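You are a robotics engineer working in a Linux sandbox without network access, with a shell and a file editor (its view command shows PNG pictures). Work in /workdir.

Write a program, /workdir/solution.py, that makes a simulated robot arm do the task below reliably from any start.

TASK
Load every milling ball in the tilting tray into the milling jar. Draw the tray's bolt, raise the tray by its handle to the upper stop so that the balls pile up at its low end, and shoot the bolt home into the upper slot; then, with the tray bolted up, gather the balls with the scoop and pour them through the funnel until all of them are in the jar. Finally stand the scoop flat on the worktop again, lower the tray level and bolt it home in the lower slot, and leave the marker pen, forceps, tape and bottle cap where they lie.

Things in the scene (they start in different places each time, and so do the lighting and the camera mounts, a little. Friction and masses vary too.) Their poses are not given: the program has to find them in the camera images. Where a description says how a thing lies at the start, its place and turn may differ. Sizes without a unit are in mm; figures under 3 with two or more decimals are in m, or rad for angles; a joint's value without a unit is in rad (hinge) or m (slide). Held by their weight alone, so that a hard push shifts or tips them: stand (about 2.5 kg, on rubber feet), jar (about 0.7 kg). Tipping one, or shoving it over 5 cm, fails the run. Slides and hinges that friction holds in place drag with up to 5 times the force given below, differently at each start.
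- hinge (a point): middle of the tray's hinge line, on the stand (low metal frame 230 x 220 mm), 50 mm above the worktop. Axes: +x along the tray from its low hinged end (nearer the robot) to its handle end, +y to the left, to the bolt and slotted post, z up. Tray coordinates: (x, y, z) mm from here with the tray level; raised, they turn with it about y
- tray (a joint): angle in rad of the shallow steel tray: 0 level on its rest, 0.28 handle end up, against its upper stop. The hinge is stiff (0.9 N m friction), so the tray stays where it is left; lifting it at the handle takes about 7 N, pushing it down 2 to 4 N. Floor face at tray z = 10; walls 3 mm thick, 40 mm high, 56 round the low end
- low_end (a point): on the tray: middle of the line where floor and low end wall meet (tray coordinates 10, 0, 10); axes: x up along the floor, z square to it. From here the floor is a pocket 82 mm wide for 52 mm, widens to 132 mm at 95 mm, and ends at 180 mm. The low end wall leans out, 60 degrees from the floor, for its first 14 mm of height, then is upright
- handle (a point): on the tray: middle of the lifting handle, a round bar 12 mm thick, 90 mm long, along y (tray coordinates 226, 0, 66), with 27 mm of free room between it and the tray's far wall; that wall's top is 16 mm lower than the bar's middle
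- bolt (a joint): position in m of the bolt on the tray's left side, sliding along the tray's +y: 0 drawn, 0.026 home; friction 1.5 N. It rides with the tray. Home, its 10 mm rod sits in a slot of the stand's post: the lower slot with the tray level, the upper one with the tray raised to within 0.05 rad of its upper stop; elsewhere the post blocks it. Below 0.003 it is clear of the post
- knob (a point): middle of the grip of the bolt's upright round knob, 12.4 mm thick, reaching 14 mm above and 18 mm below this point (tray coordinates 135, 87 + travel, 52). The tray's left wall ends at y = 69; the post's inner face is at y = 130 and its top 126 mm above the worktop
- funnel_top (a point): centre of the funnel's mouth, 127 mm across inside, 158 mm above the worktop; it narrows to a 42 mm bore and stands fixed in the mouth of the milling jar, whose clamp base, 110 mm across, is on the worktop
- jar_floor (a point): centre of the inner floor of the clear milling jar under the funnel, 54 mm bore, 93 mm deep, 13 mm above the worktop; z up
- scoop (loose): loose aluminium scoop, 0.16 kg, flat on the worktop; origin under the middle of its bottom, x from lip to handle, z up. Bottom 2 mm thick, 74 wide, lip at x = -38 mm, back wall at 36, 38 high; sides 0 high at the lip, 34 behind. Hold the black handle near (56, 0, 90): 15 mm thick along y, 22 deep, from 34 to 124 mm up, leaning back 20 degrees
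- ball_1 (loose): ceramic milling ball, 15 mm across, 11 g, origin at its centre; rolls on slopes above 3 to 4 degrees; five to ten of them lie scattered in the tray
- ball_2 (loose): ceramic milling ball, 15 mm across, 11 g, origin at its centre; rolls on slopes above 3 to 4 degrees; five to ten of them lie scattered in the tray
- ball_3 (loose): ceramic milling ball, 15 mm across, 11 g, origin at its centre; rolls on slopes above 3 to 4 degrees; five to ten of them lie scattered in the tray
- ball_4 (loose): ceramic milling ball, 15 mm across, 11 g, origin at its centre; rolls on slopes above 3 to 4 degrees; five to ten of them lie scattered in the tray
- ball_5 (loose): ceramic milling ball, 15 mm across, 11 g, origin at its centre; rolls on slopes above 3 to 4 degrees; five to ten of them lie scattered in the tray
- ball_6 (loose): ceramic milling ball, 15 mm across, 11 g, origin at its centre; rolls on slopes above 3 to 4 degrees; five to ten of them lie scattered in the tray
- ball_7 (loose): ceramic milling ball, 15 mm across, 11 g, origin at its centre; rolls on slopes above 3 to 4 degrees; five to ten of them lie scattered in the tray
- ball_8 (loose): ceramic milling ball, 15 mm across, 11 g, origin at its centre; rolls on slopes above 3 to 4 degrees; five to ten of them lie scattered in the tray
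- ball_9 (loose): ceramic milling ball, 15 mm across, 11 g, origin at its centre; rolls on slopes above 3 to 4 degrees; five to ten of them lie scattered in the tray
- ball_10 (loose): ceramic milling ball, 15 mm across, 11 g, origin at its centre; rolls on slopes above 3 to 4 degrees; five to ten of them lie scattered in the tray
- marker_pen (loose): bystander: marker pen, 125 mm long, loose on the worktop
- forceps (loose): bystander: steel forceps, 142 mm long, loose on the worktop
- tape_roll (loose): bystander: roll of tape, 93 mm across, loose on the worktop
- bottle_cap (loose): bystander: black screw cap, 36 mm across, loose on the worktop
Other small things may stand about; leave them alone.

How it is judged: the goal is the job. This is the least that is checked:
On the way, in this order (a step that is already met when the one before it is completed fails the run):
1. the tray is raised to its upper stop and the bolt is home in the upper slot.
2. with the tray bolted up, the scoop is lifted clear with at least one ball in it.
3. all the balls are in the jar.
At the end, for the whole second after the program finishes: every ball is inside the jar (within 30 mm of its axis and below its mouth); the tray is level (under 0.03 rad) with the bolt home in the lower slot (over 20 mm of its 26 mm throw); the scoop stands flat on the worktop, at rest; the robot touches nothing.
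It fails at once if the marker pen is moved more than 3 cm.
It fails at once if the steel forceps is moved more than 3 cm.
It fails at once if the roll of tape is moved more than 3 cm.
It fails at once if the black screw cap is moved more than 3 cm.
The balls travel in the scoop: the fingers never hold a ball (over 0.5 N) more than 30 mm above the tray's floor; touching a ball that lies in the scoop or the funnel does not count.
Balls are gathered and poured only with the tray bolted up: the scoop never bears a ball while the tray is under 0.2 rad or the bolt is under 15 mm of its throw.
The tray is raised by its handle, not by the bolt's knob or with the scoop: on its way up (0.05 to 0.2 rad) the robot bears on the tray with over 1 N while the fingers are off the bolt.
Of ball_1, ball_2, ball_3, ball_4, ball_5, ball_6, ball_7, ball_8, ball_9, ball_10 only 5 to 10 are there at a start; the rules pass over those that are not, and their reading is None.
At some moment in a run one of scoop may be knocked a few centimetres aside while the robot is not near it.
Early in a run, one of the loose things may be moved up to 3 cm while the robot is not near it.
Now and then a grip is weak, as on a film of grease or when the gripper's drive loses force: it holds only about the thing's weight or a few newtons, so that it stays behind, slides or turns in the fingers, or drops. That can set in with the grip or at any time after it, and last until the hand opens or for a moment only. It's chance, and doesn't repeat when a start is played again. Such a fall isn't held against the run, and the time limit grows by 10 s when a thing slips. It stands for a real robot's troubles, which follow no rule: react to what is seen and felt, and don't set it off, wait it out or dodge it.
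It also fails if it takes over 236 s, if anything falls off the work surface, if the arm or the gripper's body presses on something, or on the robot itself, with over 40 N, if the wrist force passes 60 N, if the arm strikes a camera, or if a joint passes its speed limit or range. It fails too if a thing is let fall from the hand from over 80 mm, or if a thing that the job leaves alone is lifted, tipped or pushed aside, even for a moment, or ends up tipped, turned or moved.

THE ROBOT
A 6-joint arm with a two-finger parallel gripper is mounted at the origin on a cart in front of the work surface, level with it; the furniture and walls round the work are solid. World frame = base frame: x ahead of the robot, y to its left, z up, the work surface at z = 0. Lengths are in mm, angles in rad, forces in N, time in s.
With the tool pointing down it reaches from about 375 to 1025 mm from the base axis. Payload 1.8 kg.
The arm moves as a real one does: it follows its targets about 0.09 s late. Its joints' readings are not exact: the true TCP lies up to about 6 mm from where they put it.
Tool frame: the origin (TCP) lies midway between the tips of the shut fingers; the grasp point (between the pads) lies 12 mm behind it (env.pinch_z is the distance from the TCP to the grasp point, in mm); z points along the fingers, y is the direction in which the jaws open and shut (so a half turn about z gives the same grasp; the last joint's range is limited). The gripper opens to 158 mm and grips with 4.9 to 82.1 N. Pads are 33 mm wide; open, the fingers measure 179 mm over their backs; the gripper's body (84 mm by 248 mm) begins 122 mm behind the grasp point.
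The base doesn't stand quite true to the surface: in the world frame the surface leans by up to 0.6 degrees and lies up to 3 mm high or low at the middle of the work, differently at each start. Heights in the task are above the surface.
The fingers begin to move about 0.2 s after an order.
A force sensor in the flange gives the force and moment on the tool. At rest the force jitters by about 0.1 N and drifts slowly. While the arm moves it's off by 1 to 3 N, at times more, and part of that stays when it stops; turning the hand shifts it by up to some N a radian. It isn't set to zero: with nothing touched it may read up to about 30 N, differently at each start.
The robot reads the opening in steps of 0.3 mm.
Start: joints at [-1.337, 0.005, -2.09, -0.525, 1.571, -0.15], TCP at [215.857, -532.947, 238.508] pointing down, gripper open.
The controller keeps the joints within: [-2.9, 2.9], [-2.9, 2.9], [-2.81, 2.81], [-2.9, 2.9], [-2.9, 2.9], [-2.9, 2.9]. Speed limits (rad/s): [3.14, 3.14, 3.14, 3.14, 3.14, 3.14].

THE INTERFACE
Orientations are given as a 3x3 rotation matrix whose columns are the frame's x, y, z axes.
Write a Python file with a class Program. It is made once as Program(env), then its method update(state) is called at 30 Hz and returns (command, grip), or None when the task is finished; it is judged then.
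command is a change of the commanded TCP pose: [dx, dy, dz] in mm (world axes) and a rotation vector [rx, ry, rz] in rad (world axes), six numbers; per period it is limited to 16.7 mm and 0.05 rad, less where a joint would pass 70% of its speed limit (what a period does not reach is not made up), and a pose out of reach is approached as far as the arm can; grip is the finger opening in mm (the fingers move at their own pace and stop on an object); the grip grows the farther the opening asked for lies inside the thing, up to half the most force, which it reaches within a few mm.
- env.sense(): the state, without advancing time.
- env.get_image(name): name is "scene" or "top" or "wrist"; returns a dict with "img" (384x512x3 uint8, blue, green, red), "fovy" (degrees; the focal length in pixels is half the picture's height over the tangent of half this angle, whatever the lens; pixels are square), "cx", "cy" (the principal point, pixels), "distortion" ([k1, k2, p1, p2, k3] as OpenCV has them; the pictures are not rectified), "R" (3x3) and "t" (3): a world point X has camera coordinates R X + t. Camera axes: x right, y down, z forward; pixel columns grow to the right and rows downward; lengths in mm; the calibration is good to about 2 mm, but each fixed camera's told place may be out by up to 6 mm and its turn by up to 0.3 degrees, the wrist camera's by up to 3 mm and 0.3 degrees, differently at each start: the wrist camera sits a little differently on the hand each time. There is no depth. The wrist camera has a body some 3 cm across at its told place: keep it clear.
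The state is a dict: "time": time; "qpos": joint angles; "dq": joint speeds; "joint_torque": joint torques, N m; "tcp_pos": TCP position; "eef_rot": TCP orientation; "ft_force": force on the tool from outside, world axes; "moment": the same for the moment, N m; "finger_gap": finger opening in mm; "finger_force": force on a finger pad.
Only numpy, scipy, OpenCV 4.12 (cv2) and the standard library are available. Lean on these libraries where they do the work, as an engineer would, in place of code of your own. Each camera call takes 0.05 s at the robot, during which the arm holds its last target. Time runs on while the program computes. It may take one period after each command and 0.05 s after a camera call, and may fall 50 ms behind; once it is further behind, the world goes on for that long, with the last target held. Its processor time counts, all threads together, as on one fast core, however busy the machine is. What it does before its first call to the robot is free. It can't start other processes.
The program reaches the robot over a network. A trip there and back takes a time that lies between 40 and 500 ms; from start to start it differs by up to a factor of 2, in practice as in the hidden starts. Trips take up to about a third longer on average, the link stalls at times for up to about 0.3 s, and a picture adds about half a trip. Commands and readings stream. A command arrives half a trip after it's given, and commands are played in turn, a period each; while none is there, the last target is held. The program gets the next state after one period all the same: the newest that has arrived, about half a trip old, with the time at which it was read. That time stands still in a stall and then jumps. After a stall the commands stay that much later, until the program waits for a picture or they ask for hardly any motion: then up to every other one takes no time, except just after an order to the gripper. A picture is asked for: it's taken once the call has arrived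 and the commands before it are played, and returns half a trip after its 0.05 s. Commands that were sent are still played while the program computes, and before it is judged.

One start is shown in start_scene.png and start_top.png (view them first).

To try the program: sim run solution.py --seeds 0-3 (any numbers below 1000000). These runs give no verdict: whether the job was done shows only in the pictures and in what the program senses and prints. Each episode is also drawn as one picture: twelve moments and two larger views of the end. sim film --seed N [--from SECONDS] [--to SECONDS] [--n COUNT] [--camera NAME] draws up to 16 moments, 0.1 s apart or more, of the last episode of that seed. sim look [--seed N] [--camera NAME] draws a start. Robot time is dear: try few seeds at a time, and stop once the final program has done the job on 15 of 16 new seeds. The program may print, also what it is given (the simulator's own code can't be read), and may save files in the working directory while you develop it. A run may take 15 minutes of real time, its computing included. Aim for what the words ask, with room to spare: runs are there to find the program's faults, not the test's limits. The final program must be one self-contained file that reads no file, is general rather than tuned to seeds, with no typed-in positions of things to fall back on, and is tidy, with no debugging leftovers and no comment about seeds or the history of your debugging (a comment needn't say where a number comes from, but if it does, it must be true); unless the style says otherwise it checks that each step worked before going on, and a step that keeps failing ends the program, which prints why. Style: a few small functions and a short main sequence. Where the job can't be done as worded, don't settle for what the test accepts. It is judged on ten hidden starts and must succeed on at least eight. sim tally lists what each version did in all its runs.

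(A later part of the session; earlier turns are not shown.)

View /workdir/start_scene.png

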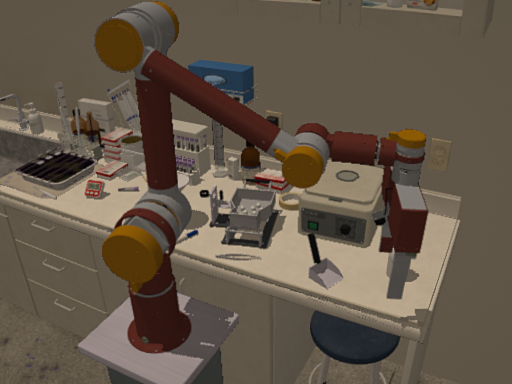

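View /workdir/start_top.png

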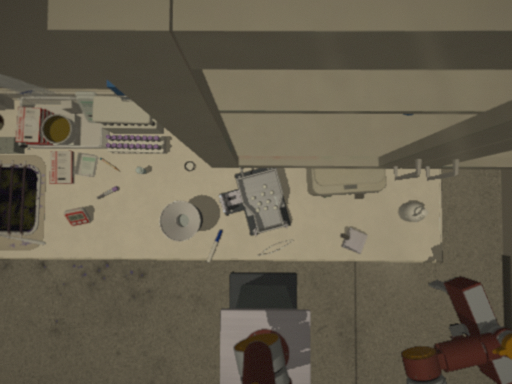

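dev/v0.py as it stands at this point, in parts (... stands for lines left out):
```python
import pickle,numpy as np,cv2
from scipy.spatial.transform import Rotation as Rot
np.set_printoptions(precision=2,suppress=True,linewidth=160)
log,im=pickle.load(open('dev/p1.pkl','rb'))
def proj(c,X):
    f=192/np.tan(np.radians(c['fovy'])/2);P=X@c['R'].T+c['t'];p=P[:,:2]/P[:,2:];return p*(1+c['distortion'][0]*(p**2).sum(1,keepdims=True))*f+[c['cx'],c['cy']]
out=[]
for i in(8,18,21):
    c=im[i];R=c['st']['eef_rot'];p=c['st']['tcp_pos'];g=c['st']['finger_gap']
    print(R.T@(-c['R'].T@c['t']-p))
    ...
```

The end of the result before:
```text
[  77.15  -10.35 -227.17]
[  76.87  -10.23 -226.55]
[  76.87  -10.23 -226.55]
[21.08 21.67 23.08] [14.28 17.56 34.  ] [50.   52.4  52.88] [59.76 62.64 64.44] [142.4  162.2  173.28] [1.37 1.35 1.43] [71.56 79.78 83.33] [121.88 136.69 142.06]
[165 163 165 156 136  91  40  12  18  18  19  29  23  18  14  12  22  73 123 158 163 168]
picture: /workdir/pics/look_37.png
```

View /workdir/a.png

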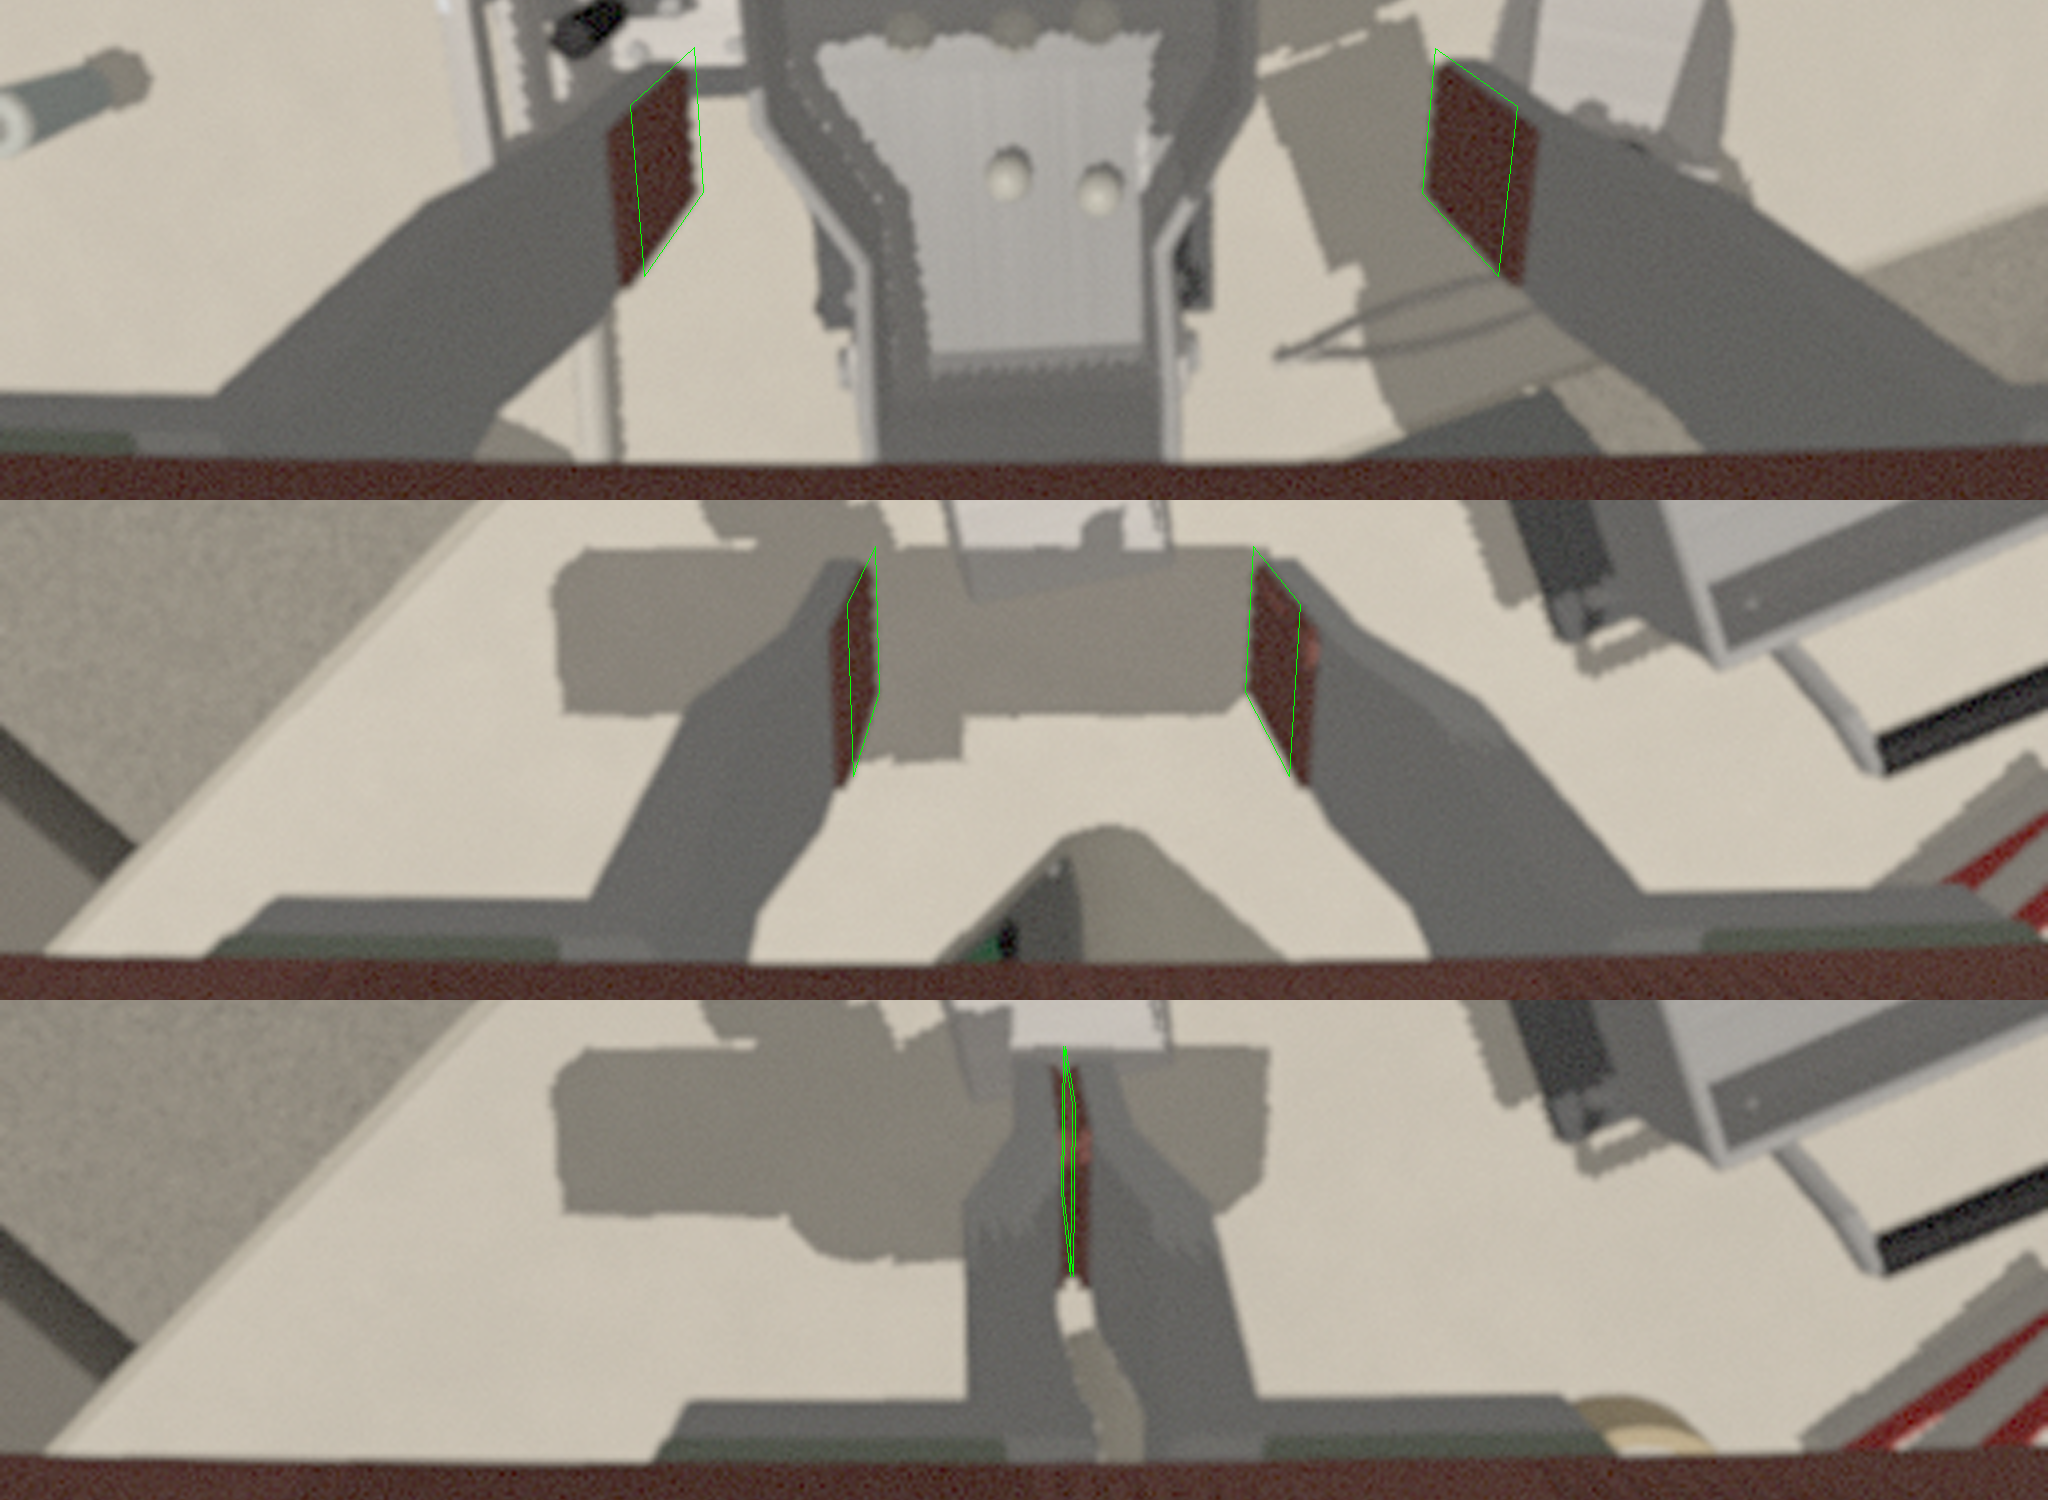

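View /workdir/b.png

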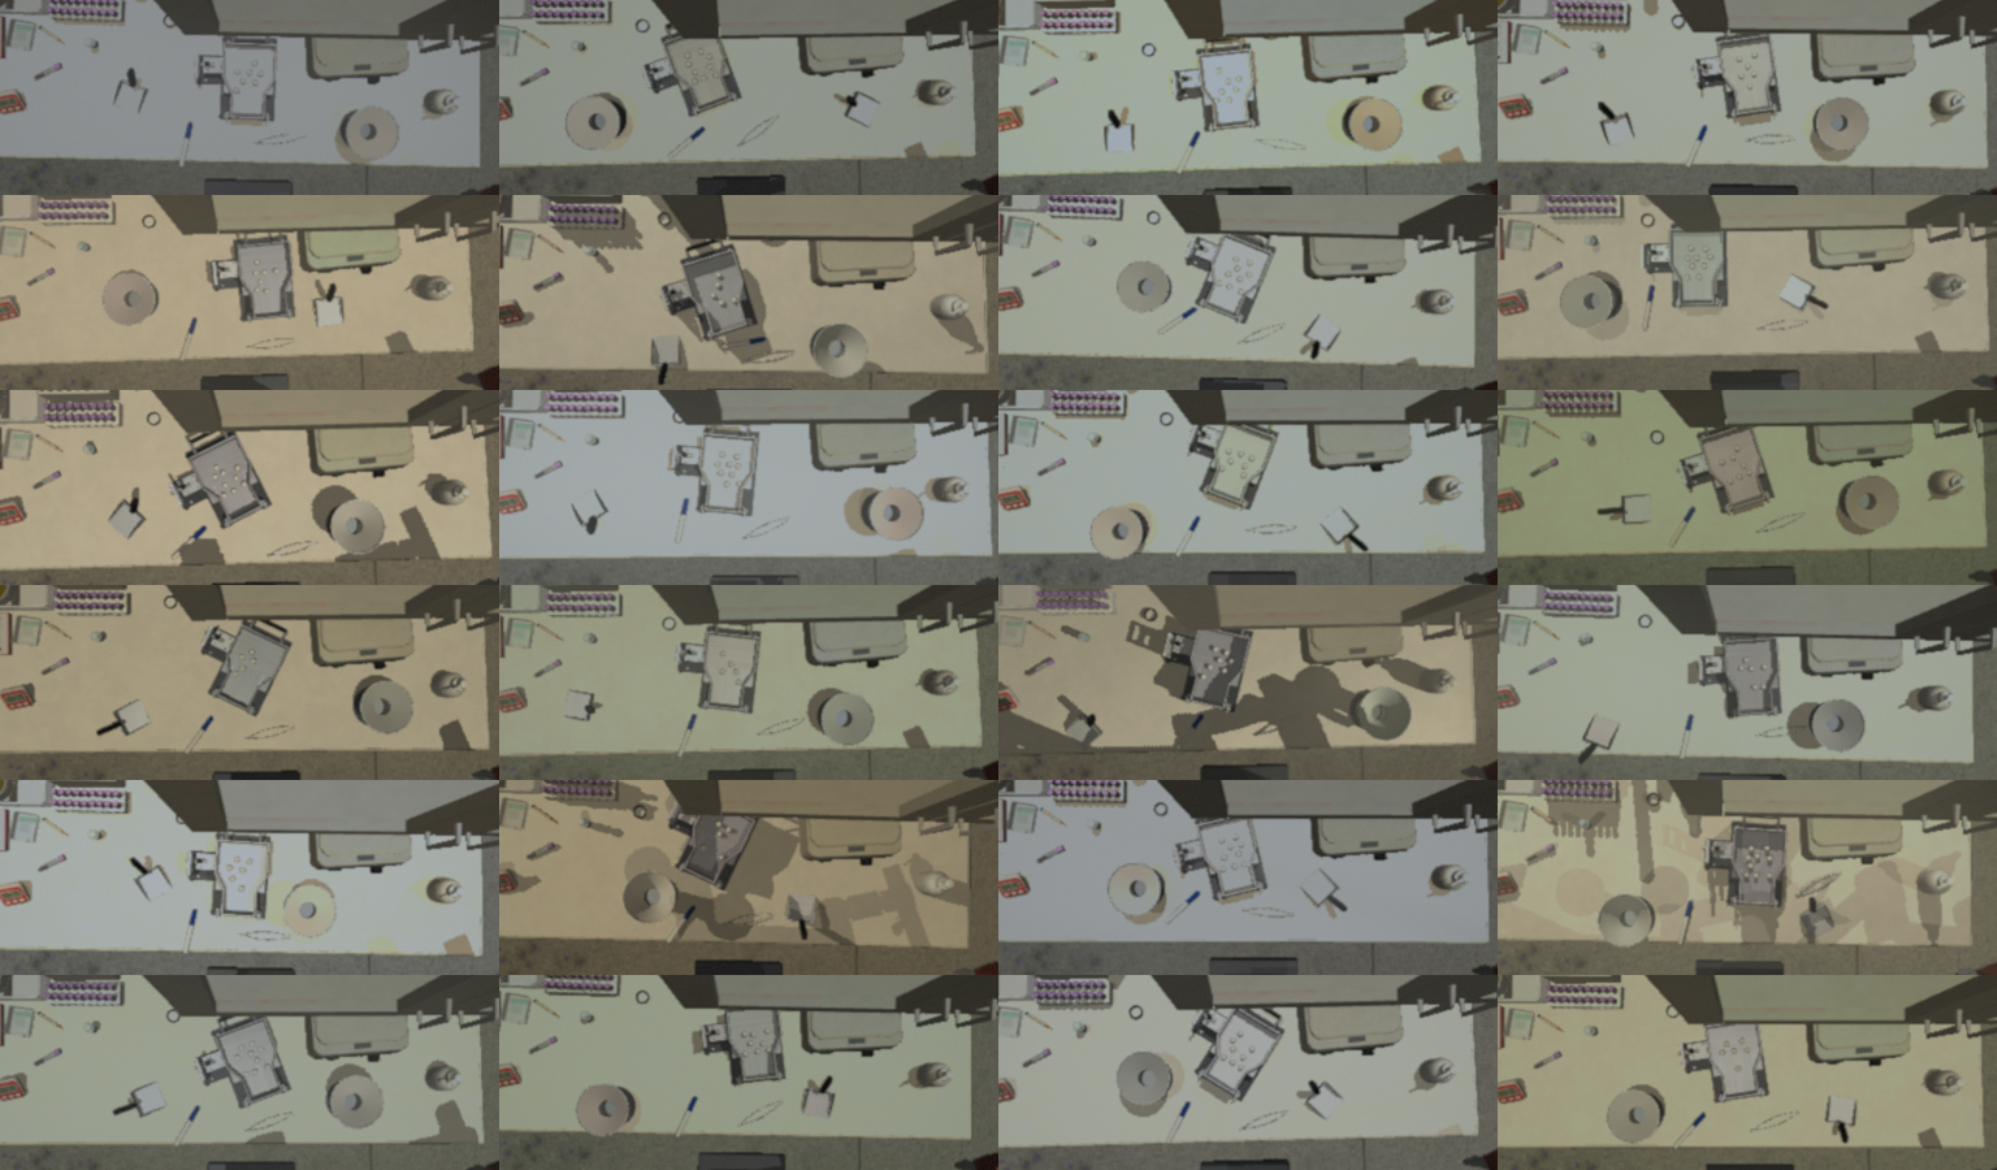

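```bash
cd /workdir; cat > dev/vis.py <<'E'
import cv2
import numpy as np
from scipy.optimize import least_squares
from scipy.spatial.transform import Rotation

def pose(xyz=(0, 0, 0), yaw=0.0, pitch=0.0, roll=0.0):
    T = np.eye(4)
    T[:3, :3] = Rotation.from_euler("ZYX", (yaw, pitch, roll)).as_matrix()
    T[:3, 3] = xyz
    return T
inv=np.linalg.inv
def apply(T, points):
    return np.asarray(points, float) @ T[:3, :3].T + T[:3, 3]
def rod(a,b,radius):
    u,v=np.linalg.svd([np.subtract(b,a)])[2][1:]
    t=np.linspace(0,2*np.pi,16,endpoint=False)[:,None]
    ring=radius*(np.cos(t)*u+np.sin(t)*v)
    return np.vstack([ring+a,ring+b])
class View:
    def __init__(s,c,T,tool,gap):
        s.img=c['img'].astype(np.float32);s.f=192/np.tan(np.radians(c['fovy'])/2);s.c=np.array([c['cx'],c['cy']]);s.k=c['distortion'][0];s.T=T;s.tool=tool
        s.free=np.ones((384,512),np.uint8)
        for sg in(1,-1):
            for box in([(x,sg*(gap/2+y),z) for x in(-19,19) for y,z in((-2,2),(13,2),(-2,-50),(16,-50))],[(x,sg*(gap/2+y),z) for x in(-19,19) for y,z in((-2,-50),(16,-50),(30,-75),(0,-135),(30,-135))]):
                cv2.fillConvexPoly(s.free,cv2.convexHull(s.project(apply(tool,box)).astype(np.int32)),0)
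        s.free[280:]=0
    def project(s,X):
        P=apply(s.T,X);p=P[...,:2]/P[...,2:];return p*(1+s.k*(p**2).sum(-1,keepdims=True))*s.f+s.c
    def sample(s,im,uv,interp=cv2.INTER_CUBIC):
        return cv2.remap(im,uv.astype(np.float32),None,interp)
def matches(view,T,part,reach,masked=True):
    kind,V=part;uv=view.project(apply(T,V))
    if kind=='black':
        i=cv2.convexHull(uv.astype(np.float32),returnPoints=False)[:,0];i=np.r_[i,i[0]];V,uv=V[i],uv[i]
    s=np.r_[0,np.cumsum(np.linalg.norm(np.diff(uv,axis=0),axis=1))]
    at=np.arange(1,s[-1],2.);P=np.c_[[np.interp(at,s,c) for c in V.T]].T
    d=np.diff(uv,axis=0)[np.searchsorted(s,at)-1];d/=np.linalg.norm(d,axis=1,keepdims=True);n=np.c_[d[:,1],-d[:,0]]
    p=view.project(apply(T,P));o=np.arange(-reach-1,reach+1.1,.5)
    grid=p[:,None]+o[:,None]*n[:,None]
    prof=sum(view.sample(view.img,grid+k*d[:,None]) for k in(-1,0,1))/3
    g=prof[:,2:]-prof[:,:-2];o=o[1:-1]
    if kind=='edge':r=np.linalg.norm(g,axis=2)/1.7
    else:r=g[...,1]
    w=r*np.exp(-.5*(o/reach)**2)
    if kind=='black':
        inside=view.sample(view.img,grid[:,1:-1]-2*n[:,None])[...,1];w=w*(inside<42)
    j=w[:,1:-1].argmax(1)+1;k=np.arange(len(j));a,b,c=r[k,j-1],r[k,j],r[k,j+1]
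    off=o[j]+.25*(a-c)/np.minimum(a-2*b+c,-1e-3)
    vis=view.sample(view.free if masked else view.free*0+1,grid,cv2.INTER_NEAREST).all(1)
    ok=vis&(w[k,j]>3)&(b>=a)&(b>=c)
    return P[ok],n[ok],((p*n).sum(1)+off)[ok],vis.sum()
E
cat > dev/v1.py <<'E'
import sys;sys.path.insert(0,'dev')
from vis import *
import pickle
np.set_printoptions(precision=3,suppress=True,linewidth=160)
log,im=pickle.load(open('dev/p1.pkl','rb'))
def cam(c):T=np.eye(4);T[:3,:3]=c['R'];T[:3,3]=c['t'];return T
def tool(st):T=np.eye(4);T[:3,:3]=st['eef_rot'];T[:3,3]=st['tcp_pos'];return T
HE=cam(im[21])@tool(im[21]['st'])
ids=[2,3,7,8,9,10,11,12,13,14,15,17]
V=[View(im[i],cam(im[i]),inv(HE)@cam(im[i]) and None,158) if 0 else View(im[i],cam(im[i]),inv(cam(im[i]))@HE,158) for i in ids]
BAR=('black',rod((226,-45,66),(226,45,66),6));KN=('black',rod((135,113,34),(135,113,66),6.2))
RIMS=[('bright',np.array(r,float)) for r in([(105,66,50),(190,66,50),(190,-66,50),(105,-66,50)],[(62,-41,66),(1.9,-41,66),(1.9,41,66),(62,41,66)])]
parts=[BAR,KN]+RIMS
def setcam(x):
    for v in V:v.T=pose((0,0,0),*x[9:12])@HE@pose(-x[6:9])@inv(v.tool)
tp=lambda x:pose(x[:3],x[3],-x[4],x[5])
x=np.array([450,141,50,-.32,0,0,0,0,0,0,0,0.]);x0=x.copy();sig=np.array([50,50,10,1,.02,.02,3,3,3,.004,.004,.004])
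for reach in(12,8,5,3,3,2):
    setcam(x);M=[(v,matches(v,tp(x),p,reach)) for v in V for p in parts]
    def res(x):
        setcam(x);return np.concatenate([(v.project(apply(tp(x),P))*n).sum(1)-d for v,(P,n,d,_) in M]+[(x-x0)/sig])
    r=least_squares(res,x,loss='cauchy',f_scale=reach/5,x_scale=sig);x=r.x;print(x,np.median(abs(r.fun)),len(r.fun))
setcam(x);out=[]
for i,v in zip(ids,V):
    print(i,[(len(P),round(np.median((v.project(apply(tp(x),P))*n).sum(1)-d),2),round(np.median(abs((v.project(apply(tp(x),P))*n).sum(1)-d)),2)) for w,(P,n,d,_) in M if w is v and len(P)])
    I=cv2.resize((255*(v.img/255.)**.6).astype('uint8')//(2-v.free[...,None]),None,fx=3,fy=3,interpolation=cv2.INTER_CUBIC)
    for k,Q in parts+[('f',np.array([(10,41,10),(62,41,10),(105,66,10),(190,66,10),(190,-66,10),(105,-66,10),(62,-41,10),(10,-41,10),(10,41,10)]))]:
        u=((v.project(apply(tp(x),Q))+.5)*3-.5).round().astype(np.int32)
        cv2.polylines(I,[cv2.convexHull(u) if k=='black' else u],k=='black',(0,255,0),1)
    out.append(I[:950,250:1250])
cv2.imwrite('a.png',np.vstack([np.hstack([out[3],out[4]]),np.hstack([out[7],out[8]])]))
# pads
def pad(y,s):return np.array([(y[0]+a*y[1],s*(79+y[2])+y[5],z) for a in(1,-1) for z in(y[3],y[4])])
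y=np.array([0,16.5,0,0,-50,0.])
for reach in(6,4,3,2):
    M=[]
    for v in V[:6]:
        for s in(1,-1):
            P,n,d,_=matches(v,v.tool,('black',pad(y,s)),reach,False);M.append((v,s,(P[:,0]-y[0])/y[1],(P[:,2]-y[3])/(y[4]-y[3]),n,d))
    def res(y):return np.concatenate([(v.project(apply(v.tool,np.c_[y[0]+a*y[1],0*a+s*(79+y[2])+y[5],y[3]+b*(y[4]-y[3])]))*n).sum(1)-d for v,s,a,b,n,d in M]+[[y[2]*100]])
    r=least_squares(res,y,loss='cauchy',f_scale=.5);y=r.x;print(y,np.median(abs(r.fun)))
print(HE,inv(HE))
E
python3 dev/v1.py
```

View /workdir/a.png

```text
[444.125 147.717  53.222  -0.311   0.015  -0.012  -0.446  -2.888   3.094  -0.003  -0.01   -0.007] 1.5828591114322705 2133
[444.281 149.484  55.198  -0.313   0.004  -0.004   2.684  -1.203   1.803  -0.005  -0.006   0.   ] 0.660866401647354 2693
[444.288 150.151  55.668  -0.313  -0.001   0.003   3.057  -0.659   1.466  -0.005  -0.005   0.001] 0.5576291782869873 2653
[444.334 150.825  56.243  -0.314  -0.006   0.012   3.177  -0.177   1.175  -0.005  -0.003   0.002] 0.44155926404310364 2359
[444.429 151.115  56.343  -0.314  -0.007   0.017   3.147  -0.034   1.07   -0.005  -0.003   0.002] 0.4496100080501719 2371
[444.468 151.023  56.655  -0.315  -0.008   0.016   3.077   0.297   0.953  -0.005  -0.002   0.001] 0.3577883841556684 2024
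2 [(62, np.float64(0.48), np.float64(0.48)), (19, np.float64(0.05), np.float64(0.47)), (60, np.float64(-0.28), np.float64(0.33)), (10, np.float64(0.46), np.float64(0.46))]
3 [(69, np.float64(0.56), np.float64(0.56)), (14, np.float64(0.47), np.float64(0.47)), (104, np.float64(0.49), np.float64(0.49)), (63, np.float64(0.09), np.float64(0.14))]
7 [(49, np.float64(0.46), np.float64(0.46)), (14, np.float64(-0.06), np.float64(0.85)), (88, np.float64(0.0), np.float64(0.13)), (27, np.float64(0.96), np.float64(0.96))]
8 [(62, np.float64(0.52), np.float64(0.52)), (4, np.float64(0.02), np.float64(1.05)), (109, np.float64(-0.19), np.float64(0.3)), (5, np.float64(1.54), np.float64(1.54))]
9 [(13, np.float64(0.33), np.float64(0.33)), (9, np.float64(0.12), np.float64(1.14)), (86, np.float64(0.11), np.float64(0.29)), (23, np.float64(-0.09), np.float64(0.42))]
10 [(22, np.float64(0.7), np.float64(0.7)), (11, np.float64(0.15), np.float64(0.52)), (57, np.float64(0.3), np.float64(0.33)), (2, np.float64(-0.99), np.float64(0.99))]
11 [(65, np.float64(0.42), np.float64(0.42)), (10, np.float64(-0.53), np.float64(1.27)), (114, np.float64(-0.07), np.float64(0.28)), (9, np.float64(0.67), np.float64(0.67))]
12 [(24, np.float64(0.38), np.float64(0.38)), (5, np.float64(-0.17), np.float64(0.6)), (72, np.float64(-0.12), np.float64(0.57)), (33, np.float64(-0.47), np.float64(0.66))]
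13 [(58, np.float64(0.0), np.float64(0.23)), (11, np.float64(0.72), np.float64(1.21)), (104, np.float64(-0.14), np.float64(0.37)), (49, np.float64(0.01), np.float64(0.12))]
14 [(55, np.float64(0.17), np.float64(0.17)), (10, np.float64(-0.09), np.float64(0.67)), (111, np.float64(0.07), np.float64(0.12)), (31, np.float64(0.85), np.float64(0.85))]
15 [(30, np.float64(0.27), np.float64(0.27)), (8, np.float64(0.1), np.float64(0.33)), (83, np.float64(0.2), np.float64(0.24)), (40, np.float64(0.46), np.float64(0.49))]
17 [(6, np.float64(-0.23), np.float64(0.25)), (39, np.float64(-0.11), np.float64(0.13)), (63, np.float64(0.02), np.float64(0.12))]
[  2.185  15.459  -0.     -2.056 -49.184   0.178] 0.20708987750862207
[  2.189  15.459   0.     -1.988 -49.159   0.192] 0.1775070624064483
[  2.18   15.467   0.     -2.018 -49.175   0.186] 0.17345057790953433
[  2.186  15.467   0.     -1.995 -49.191   0.183] 0.15450825306324134
[[  0.001   1.      0.     10.262]
 [ -0.975   0.001  -0.224  24.127]
 [ -0.224  -0.      0.975 238.019]
 [  0.      0.      0.      1.   ]] [[   0.001   -0.975   -0.224   76.871]
 [   1.       0.001   -0.     -10.229]
 [   0.      -0.224    0.975 -226.554]
 [   0.       0.       0.       1.   ]]
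```

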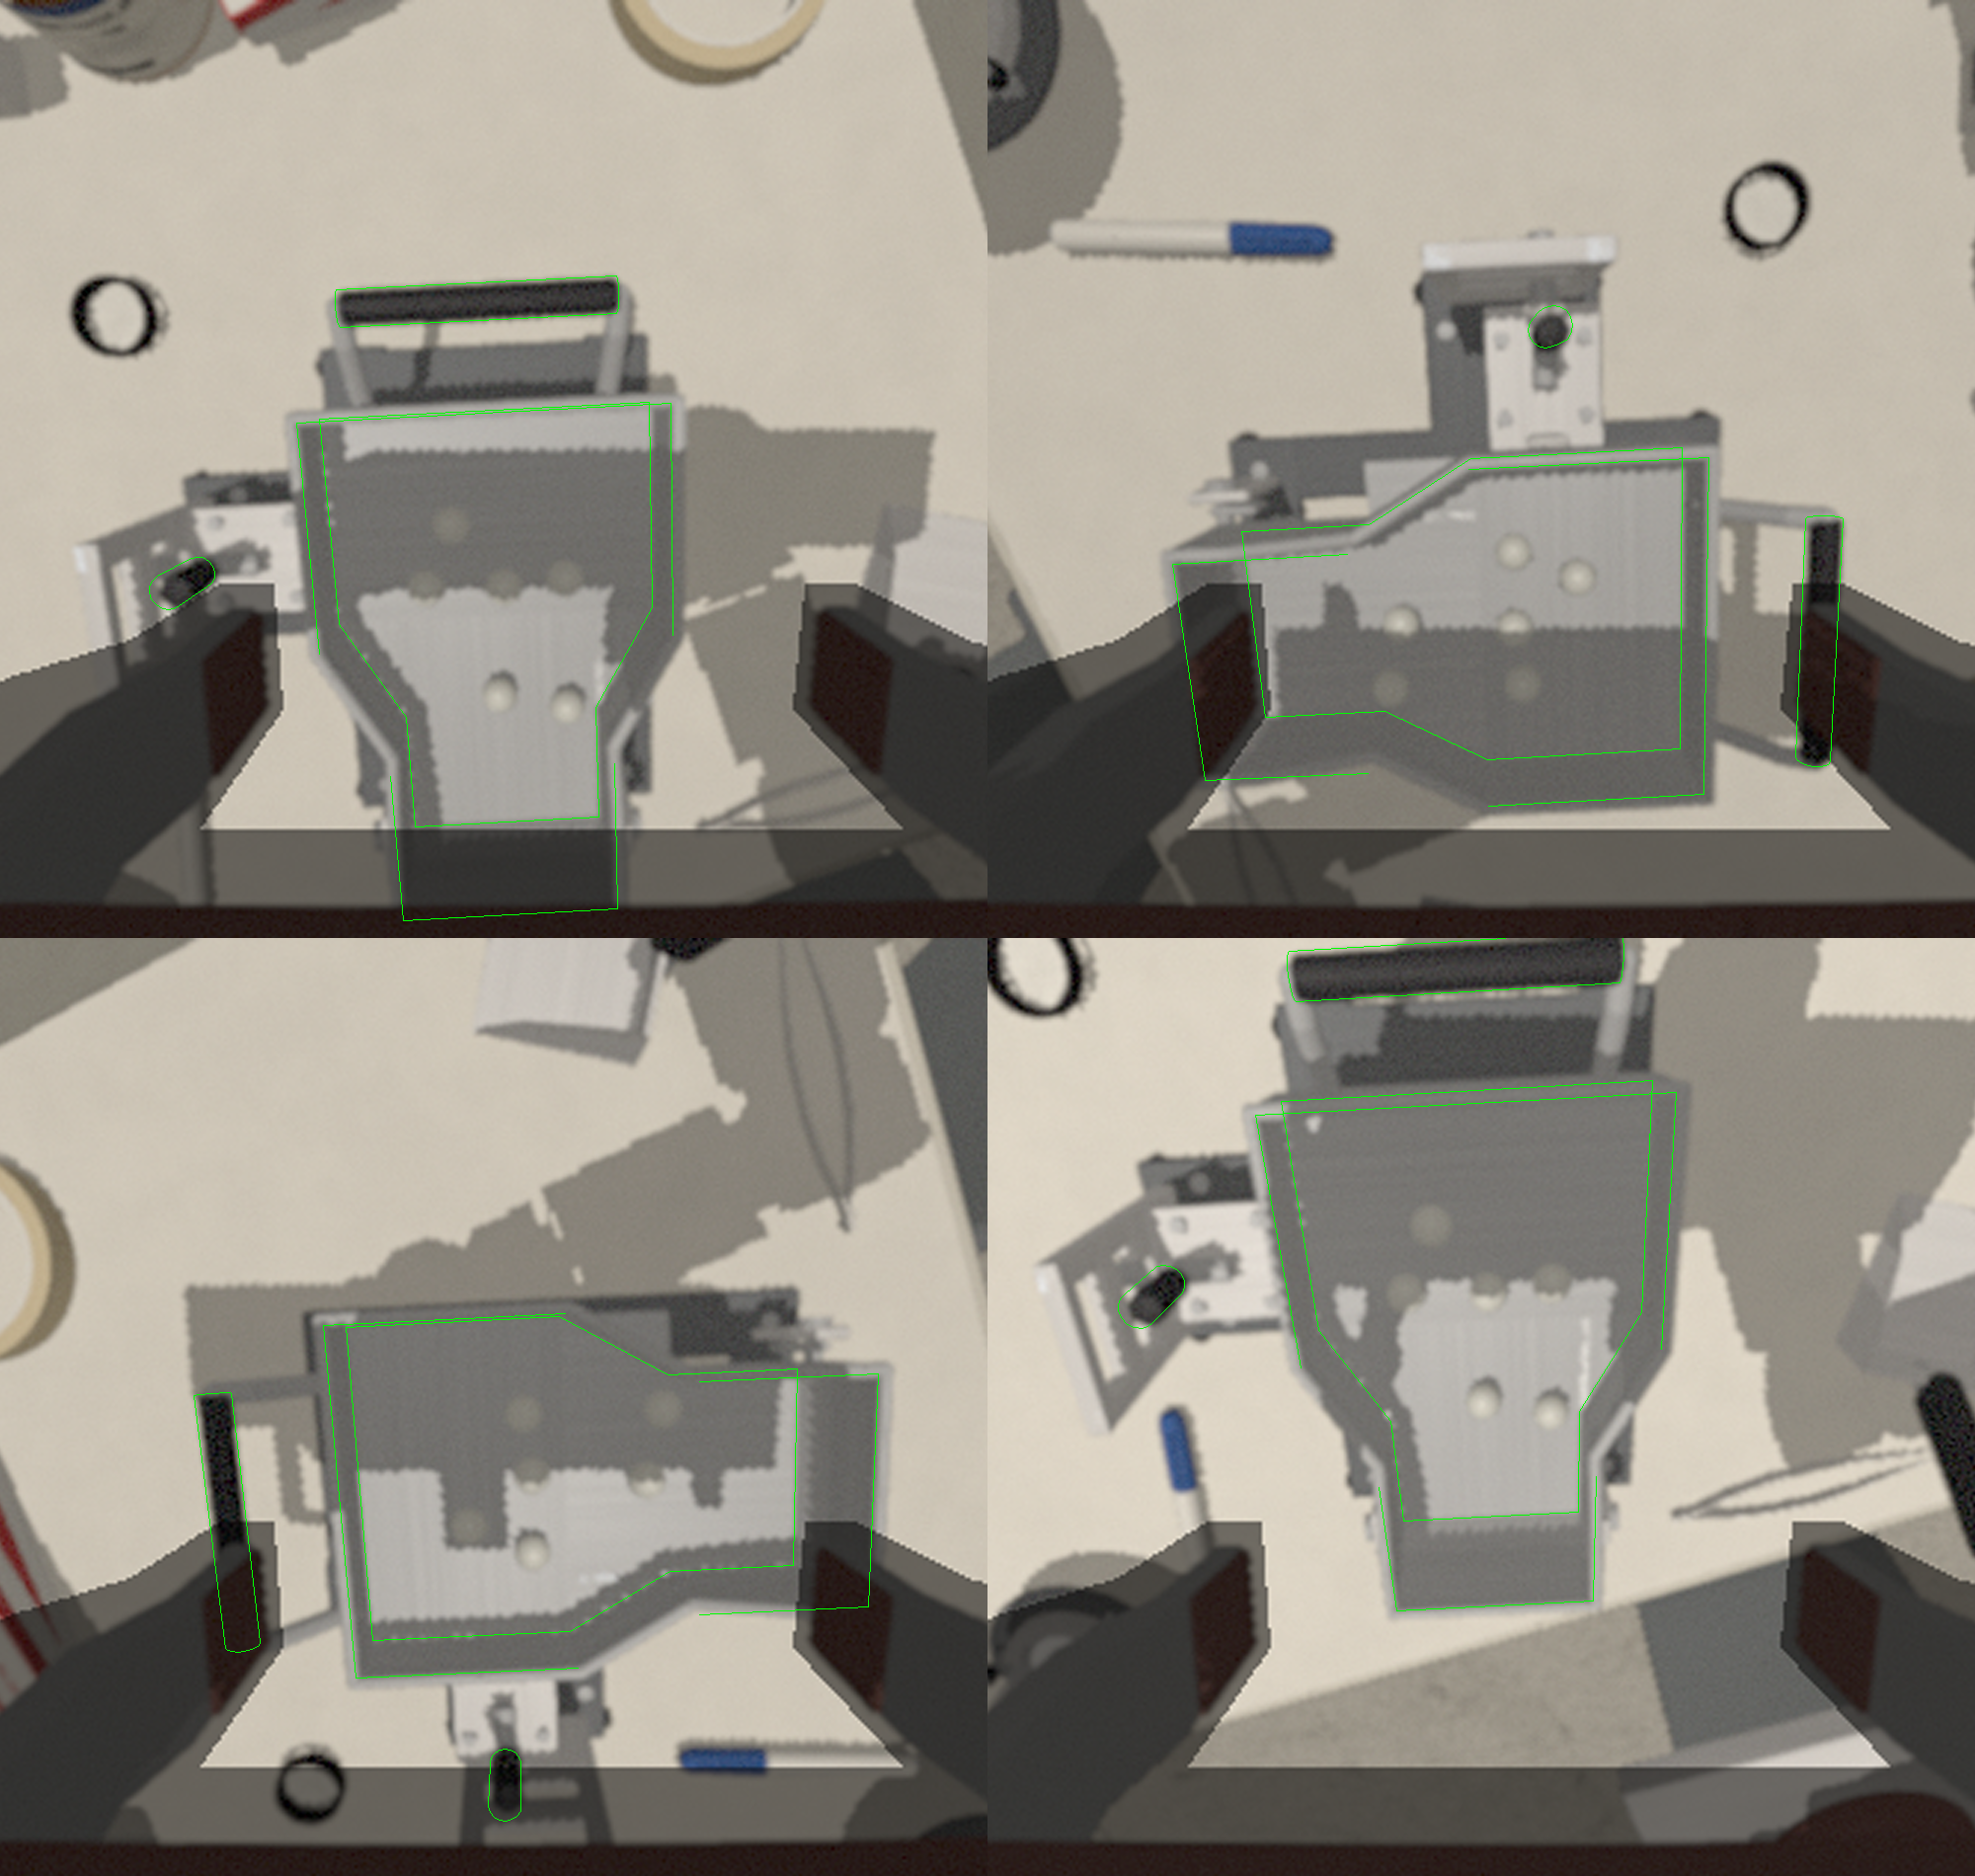

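```bash
cd /workdir; cat > dev/v2.py <<'E'
import sys;sys.path.insert(0,'dev')
from vis import *
import pickle
np.set_printoptions(precision=4,suppress=True,linewidth=160)
log,im=pickle.load(open('dev/p1.pkl','rb'))
def cam(c):T=np.eye(4);T[:3,:3]=c['R'];T[:3,3]=c['t'];return T
def tool(st):T=np.eye(4);T[:3,:3]=st['eef_rot'];T[:3,3]=st['tcp_pos'];return T
def fk(q):
    return pose((0,0,304.1),q[0])@pose(pitch=q[1])@pose((0,0,451.74),pitch=-q[2])@pose((0,86.23,423.04),pitch=q[3]-np.pi/2)@pose((199.95,0,0),roll=q[4]-np.pi/2)@pose((0,0,-305.29),-q[5])@pose(roll=np.pi)
print(fk(im[3]['st']['qpos'])-tool(im[3]['st']))
HE=cam(im[21])@tool(im[21]['st'])
ids=[2,3,4,7,8,9,10,11,12,13,14,15,17]
V=[View(im[i],cam(im[i]),inv(cam(im[i]))@HE,158) for i in ids]
for v,i in zip(V,ids):v.q=im[i]['st']['qpos'];v.f0=v.f;v.c0=v.c
BAR=('black',rod((226,-45,66),(226,45,66),6));KN=('black',rod((135,113,34),(135,113,66),6.2))
RIMS=[('bright',np.array(r,float)) for r in([(105,66,50),(190,66,50),(190,-66,50),(105,-66,50)],[(62,-41,66),(1.9,-41,66),(1.9,41,66),(62,41,66)])]
parts=[BAR,KN]+RIMS
names='x y z yaw ang roll cx cy cz crz cry crx q2 q3 q4 q5 f kny kntop knbot bias rimbias lowz lowx barlen padw padtip padlen'.split()
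def setcam(x):
    for v in V:v.tt=v.tool@inv(fk(v.q))@fk(v.q+np.r_[0,x[12:16],0]);v.T=pose((0,0,0),*x[9:12])@HE@pose(-x[6:9])@inv(v.tt);v.f=v.f0*(1+x[16])
def deform(k,P,x):
    P=P.copy()
    if k==0:P[:,1]*=1+x[24]/45
    if k==1:P[:,1]+=x[17];a=(P[:,2]-34)/32;P[:,2]+=a*x[18]+(1-a)*x[19]
    if k==3:P[:,2]+=x[22];P[:,0]+=x[23]*(P[:,0]<2)
    if k>=4:P[:,0]*=1+x[25]/16.5;a=-P[:,2]/50;P[:,2]+=(1-a)*x[26]+a*x[27]
    return P
parts+=[('black',np.array([(a,s*79,z) for a in(16.5,-16.5) for z in(0,-50.)])) for s in(1,-1)]
tp=lambda x:pose(x[:3],x[3],-x[4],x[5])
x=np.r_[444,150,54,-.314,np.zeros(24)];x0=x.copy();sig=np.array([50,50,10,1,.01,.01,3,3,3,.004,.004,.004,.003,.003,.003,.003,.003,3,3,3,1,1,2,2,2,3,3,3])
for reach in(6,4,3,3,2,2):
    setcam(x);M=[]
    for v in V:
        for k,p in enumerate(parts):
            P,n,d,_=matches(v,tp(x) if k<4 else v.tt,(p[0],deform(k,p[1],x)),reach,k<4)
            for _ in range(1):
                Q=P.copy()
                for _ in range(8):Q+=P-deform(k,Q,x) if k!=3 else 0
                if k==3:Q[:,2]-=x[22];Q[:,0]=np.where(abs(Q[:,1])<40.9,1.9,Q[:,0])
            if len(P):M.append((v,k,Q,n,d))
    def one(x,v,k,P,n,d):return (v.project(apply(tp(x) if k<4 else v.tt,deform(k,P,x)))*n).sum(1)-d-(x[21] if k in(2,3) else x[20] if k<2 else 0)
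    def res(x):
        setcam(x);return np.concatenate([one(x,*m) for m in M]+[(x-x0)/sig*.7])
    r=least_squares(res,x,loss='cauchy',f_scale=reach/5,x_scale=sig,max_nfev=12);x=r.x;print(np.median(abs(r.fun)),len(r.fun))
print({n:round(float(a),4) for n,a in zip(names,x)})
setcam(x)
for i,v in zip(ids,V):print(i,np.array([np.median(abs(one(x,*m))) for m in M if m[0] is v]).round(2),v.tt[:3,3]-v.tool[:3,3])
E
python3 dev/v2.py
```

```text
[[ 0. -0.  0.  0.]
 [-0.  0.  0.  0.]
 [ 0. -0.  0.  0.]
 [ 0.  0.  0.  0.]]
0.33422260764926026 4128
0.26557922551717184 4212
0.24248899231790938 4023
0.24397345226802258 4035
0.20024787762648633 3523
0.19867769940425317 3554
{'x': 444.6616, 'y': 150.3362, 'z': 59.0443, 'yaw': -0.3158, 'ang': 0.0066, 'roll': 0.0219, 'cx': -1.7903, 'cy': 0.1542, 'cz': 0.1677, 'crz': -0.0053, 'cry': -0.0021, 'crx': -0.0108, 'q2': 0.002, 'q3': 0.0081, 'q4': 0.0122, 'q5': -0.0031, 'f': -0.0084, 'kny': -2.4753, 'kntop': -2.6302, 'knbot': -0.4593, 'bias': 0.5258, 'rimbias': 0.2292, 'lowz': 1.2574, 'lowx': 0.1995, 'barlen': -0.2845, 'padw': -1.0542, 'padtip': -3.8989, 'padlen': -0.6485}
2 [0.09 0.13 0.31 0.31 0.21 0.12] [-0.3543 -0.8791  1.4041]
3 [0.17 0.09 0.09 0.15 0.18 0.22] [ 0.0942 -0.945   1.3205]
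4 [0.1  0.52 0.23 0.18 0.23] [ 0.6241 -0.7244  1.1667]
7 [0.09 0.22 0.32 0.53 0.11 0.2 ] [ 0.4054 -0.9364  1.0159]
8 [0.21 0.17 0.49 1.5  0.12 0.23] [ 0.7636 -0.9267  0.6659]
9 [0.19 0.6  0.29 0.68 0.14 0.39] [ 0.7861 -0.8936  0.6446]
10 [0.16 0.64 0.24 1.31 0.1  0.23] [ 0.7832 -0.8444  0.5892]
11 [0.22 0.16 0.53 0.37 0.12 0.15] [ 0.7939 -0.8892  0.6491]
12 [0.14 0.37 0.28 0.34 0.17 0.14] [ 0.7705 -0.8912  0.6769]
13 [0.13 0.14 0.6  0.23 0.15 0.19] [-0.0642 -0.9404  1.5411]
14 [0.12 0.08 0.22 0.46 0.16 0.26] [ 1.6045 -0.6762  0.1487]
15 [0.08 0.37 0.3  0.2  0.15 0.13] [ 0.1154 -1.0641  1.0817]
17 [0.09 0.17 0.35 0.18 0.16] [ 0.3541 -1.1619  0.816 ]
```

```bash
cd /workdir; cat dev/base.py - > dev/p2.py <<'E'
    def main(s):
        import os
        s.name='s%d'%len([f for f in os.listdir('/workdir/dev') if f.startswith('s') and f.endswith('.pkl')])+'_%d'%abs(s.st['ft_force'][0]*1000)
        print(s.name,s.st['tcp_pos'],s.st['qpos'])
        yield from s.shot('top','wrist')
        for a in(-.55,.05,.6):
            yield from s.move((480*np.cos(a),480*np.sin(a),320),down(a),400,1.2);yield from s.shot();s.g=34
E
time sim run dev/p2.py --seeds 6,11,17,20,23,25,8,1; ls dev
```

```text
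seed 6: ran (7.53 s)
  peaks (forces smoothed over 0.04 s; joint_speed as a share of its limit): {'wrist_N': 3.79, 'joint_speed': 0.3}
  printed:
    s0_4159 [ 215.332 -530.861  237.052] [-1.337  0.006 -2.091 -0.518  1.571 -0.15 ]
    1 0.825 [ 215.332 -530.861  237.052] [ 0.005 -0.108  0.122] [-1.337  0.006 -2.09  -0.518  1.571 -0.151] [-4.223 10.963  1.457]
    2 2.8 [ 409.212 -250.89   320.   ] [ 0.452 -1.594  3.18 ] [-0.732 -0.313 -2.141 -0.269  1.571 -0.184] [-7.973 11.     0.974]
    3 4.5083 [479.4   23.99 320.  ] [ 0.226 -2.202  1.31 ] [-0.136 -0.311 -2.142 -0.266  1.571 -0.185] [-10.427   9.389   1.102]
    4 6.1667 [396.161 271.028 320.   ] [ 0.181 -1.7    1.461] [ 0.416 -0.314 -2.144 -0.266  1.571 -0.185] [-11.321   7.335   1.056]
seed 11: ran (7.66 s)
  peaks (forces smoothed over 0.04 s; joint_speed as a share of its limit): {'wrist_N': 7.16, 'joint_speed': 0.31}
  printed:
    s0_6459 [ 215.395 -530.842  237.052] [-1.336  0.006 -2.091 -0.518  1.571 -0.15 ]
    1 0.9417 [ 215.395 -530.842  237.052] [ 0.01  -0.104  0.12 ] [-1.336  0.006 -2.09  -0.518  1.571 -0.15 ] [-6.41   3.42  -4.754]
    2 2.95 [ 409.212 -250.89   320.   ] [ 0.307 -2.087  1.905] [-0.733 -0.31  -2.141 -0.268  1.571 -0.184] [-4.884  4.331 -4.193]
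    3 4.6417 [479.4   23.99 320.  ] [-0.185 -1.95   1.22 ] [-0.135 -0.312 -2.142 -0.265  1.571 -0.185] [-4.033  5.057 -4.577]
    4 6.25 [396.161 271.028 320.   ] [ 0.252 -1.961  1.471] [ 0.415 -0.314 -2.144 -0.266  1.571 -0.185] [-3.646  6.36  -4.587]
seed 17: ran (7.13 s)
  peaks (forces smoothed over 0.04 s; joint_speed as a share of its limit): {'wrist_N': 10.99, 'joint_speed': 0.31}
  printed:
    s0_10695 [ 214.371 -526.256  231.91 ] [-1.336  0.006 -2.1   -0.519  1.571 -0.15 ]
    1 0.725 [ 214.371 -526.256  231.91 ] [-0.038  0.046 -0.058] [-1.336  0.006 -2.1   -0.519  1.571 -0.151] [11.372  1.375 -4.105]
    2 2.6083 [ 409.212 -250.89   320.   ] [ 1.254 -6.389  7.435] [-0.739 -0.312 -2.133 -0.269  1.571 -0.19 ] [ 9.361  0.803 -3.96 ]
    3 4.225 [479.4   23.99 320.  ] [ 0.919 -6.744  6.371] [-0.144 -0.319 -2.139 -0.264  1.57  -0.195] [ 8.152 -0.6   -3.807]
    4 5.775 [396.161 271.028 320.   ] [ 1.062 -6.38   6.552] [ 0.405 -0.328 -2.145 -0.262  1.572 -0.195] [ 8.526 -2.248 -3.891]
seed 20: ran (7.25 s)
  peaks (forces smoothed over 0.04 s; joint_speed as a share of its limit): {'wrist_N': 3.64, 'joint_speed': 0.3}
  printed:
    s0_9191 [ 215.395 -530.844  237.053] [-1.336  0.006 -2.091 -0.518  1.571 -0.151]
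    1 0.7583 [ 215.395 -530.844  237.053] [ 0.023 -0.097  0.119] [-1.336  0.005 -2.09  -0.518  1.571 -0.15 ] [ 9.286 -1.877  1.627]
    2 2.6667 [ 409.212 -250.89   320.   ] [ 0.34  -1.911  2.176] [-0.734 -0.31  -2.141 -0.268  1.571 -0.184] [ 5.392 -3.792  1.122]
    3 4.3 [479.4   23.99 320.  ] [ 0.069 -1.865  1.294] [-0.134 -0.311 -2.142 -0.266  1.571 -0.185] [ 4.309 -7.77   1.595]
    4 5.8833 [396.161 271.028 320.   ] [ 0.474 -2.312  1.467] [ 0.415 -0.314 -2.144 -0.266  1.571 -0.185] [  4.373 -11.306   1.849]
seed 23: ran (7.31 s)
  peaks (forces smoothed over 0.04 s; joint_speed as a share of its limit): {'wrist_N': 3.88, 'joint_speed': 0.3}
  printed:
    s4_11120 [ 215.385 -530.861  237.062] [-1.336  0.006 -2.091 -0.518  1.571 -0.15 ]
    1 0.7833 [ 215.385 -530.861  237.062] [ 0.015 -0.103  0.121] [-1.337  0.005 -2.09  -0.518  1.571 -0.15 ] [-11.426   7.452  -1.385]
    2 2.6833 [ 409.212 -250.89   320.   ] [ 0.213 -2.038  2.248] [-0.734 -0.311 -2.141 -0.268  1.571 -0.184] [-13.419  10.555  -1.334]
    3 4.3667 [479.4   23.99 320.  ] [ 0.134 -1.592  1.289] [-0.134 -0.311 -2.142 -0.266  1.572 -0.185] [-17.526  12.142  -1.071]
    4 5.95 [396.161 271.028 320.   ] [ 0.477 -2.288  1.455] [ 0.415 -0.314 -2.144 -0.266  1.571 -0.185] [-20.763  11.876  -1.057]
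seed 25: ran (7.49 s)
  peaks (forces smoothed over 0.04 s; joint_speed as a share of its limit): {'wrist_N': 5.43, 'joint_speed': 0.3}
  printed:
    s4_913 [ 215.308 -530.872  237.051] [-1.337  0.006 -2.091 -0.518  1.571 -0.151]
    1 0.85 [ 215.308 -530.872  237.051] [ 0.013 -0.106  0.123] [-1.337  0.006 -2.09  -0.518  1.571 -0.151] [ 0.82  -7.172  0.243]
    2 2.7833 [ 409.212 -250.89   320.   ] [ 0.315 -1.958  2.012] [-0.733 -0.31  -2.141 -0.268  1.571 -0.184] [ 0.462 -7.273  0.397]
    3 4.4833 [479.4   23.99 320.  ] [ 0.201 -1.696  1.3  ] [-0.135 -0.311 -2.142 -0.266  1.572 -0.185] [ 1.04  -6.644  0.948]
    4 6.1333 [396.161 271.028 320.   ] [ 0.641 -2.455  1.467] [ 0.415 -0.314 -2.144 -0.266  1.57  -0.185] [ 1.311 -6.781  0.604]
seed 8: ran (7.36 s)
  peaks (forces smoothed over 0.04 s; joint_speed as a share of its limit): {'wrist_N': 3.95, 'joint_speed': 0.3}
  printed:
    s4_235 [ 215.349 -530.855  237.05 ] [-1.337  0.006 -2.091 -0.518  1.571 -0.15 ]
    1 0.8167 [ 215.349 -530.855  237.05 ] [ 0.006 -0.113  0.128] [-1.337  0.005 -2.09  -0.518  1.571 -0.151] [0.315 0.341 7.009]
    2 2.7667 [ 409.212 -250.89   320.   ] [ 0.288 -2.013  1.987] [-0.733 -0.31  -2.141 -0.268  1.571 -0.184] [ 3.472 -0.852  7.136]
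    3 4.425 [479.4   23.99 320.  ] [ 0.045 -1.849  1.268] [-0.135 -0.311 -2.142 -0.266  1.571 -0.185] [7.156 0.577 6.971]
    4 6.0 [396.161 271.028 320.   ] [ 0.404 -2.09   1.476] [ 0.415 -0.314 -2.144 -0.266  1.571 -0.185] [9.707 2.868 7.109]
seed 1: ran (7.21 s)
  peaks (forces smoothed over 0.04 s; joint_speed as a share of its limit): {'wrist_N': 3.55, 'joint_speed': 0.3}
  printed:
    s4_1142 [ 215.317 -530.882  237.06 ] [-1.337  0.006 -2.091 -0.518  1.571 -0.15 ]
    1 0.775 [ 215.317 -530.882  237.06 ] [ 0.02  -0.101  0.121] [-1.337  0.005 -2.09  -0.518  1.571 -0.151] [ 1.076 -7.743 -3.846]
    2 2.6667 [ 409.212 -250.89   320.   ] [ 0.414 -1.842  2.239] [-0.733 -0.31  -2.141 -0.268  1.572 -0.184] [ 3.051 -4.749 -3.716]
    3 4.3167 [479.4   23.99 320.  ] [ 0.139 -1.842  1.277] [-0.134 -0.311 -2.142 -0.266  1.571 -0.185] [ 2.993 -1.268 -3.626]
    4 5.8583 [396.161 271.028 320.   ] [ 0.57  -2.334  1.469] [ 0.414 -0.314 -2.144 -0.266  1.571 -0.185] [ 1.4    0.858 -3.649]
seed 1 drawn, picture: /workdir/pics/film_10_1.png
seed 6 drawn, picture: /workdir/pics/film_10_6.png
seed 8 drawn, picture: /workdir/pics/film_10_8.png
seed 11 drawn, picture: /workdir/pics/film_10_11.png
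seed 17 drawn, picture: /workdir/pics/film_10_17.png
seed 20 drawn, picture: /workdir/pics/film_10_20.png
seed 23 drawn, picture: /workdir/pics/film_10_23.png
seed 25 drawn, picture: /workdir/pics/film_10_25.png
8 run
base.py
kin.py
mont.py
p0.pkl
p0.py
p1.pkl
p1.py
p2.py
plot.py
s0_10695.pkl
s0_4159.pkl
s0_6459.pkl
s0_9191.pkl
s4_11120.pkl
s4_1142.pkl
s4_235.pkl
s4_913.pkl
tri.py
v0.py
v1.py
v2.py
vis.py

real	0m53.694s
user	0m0.036s
sys	0m0.007s
```

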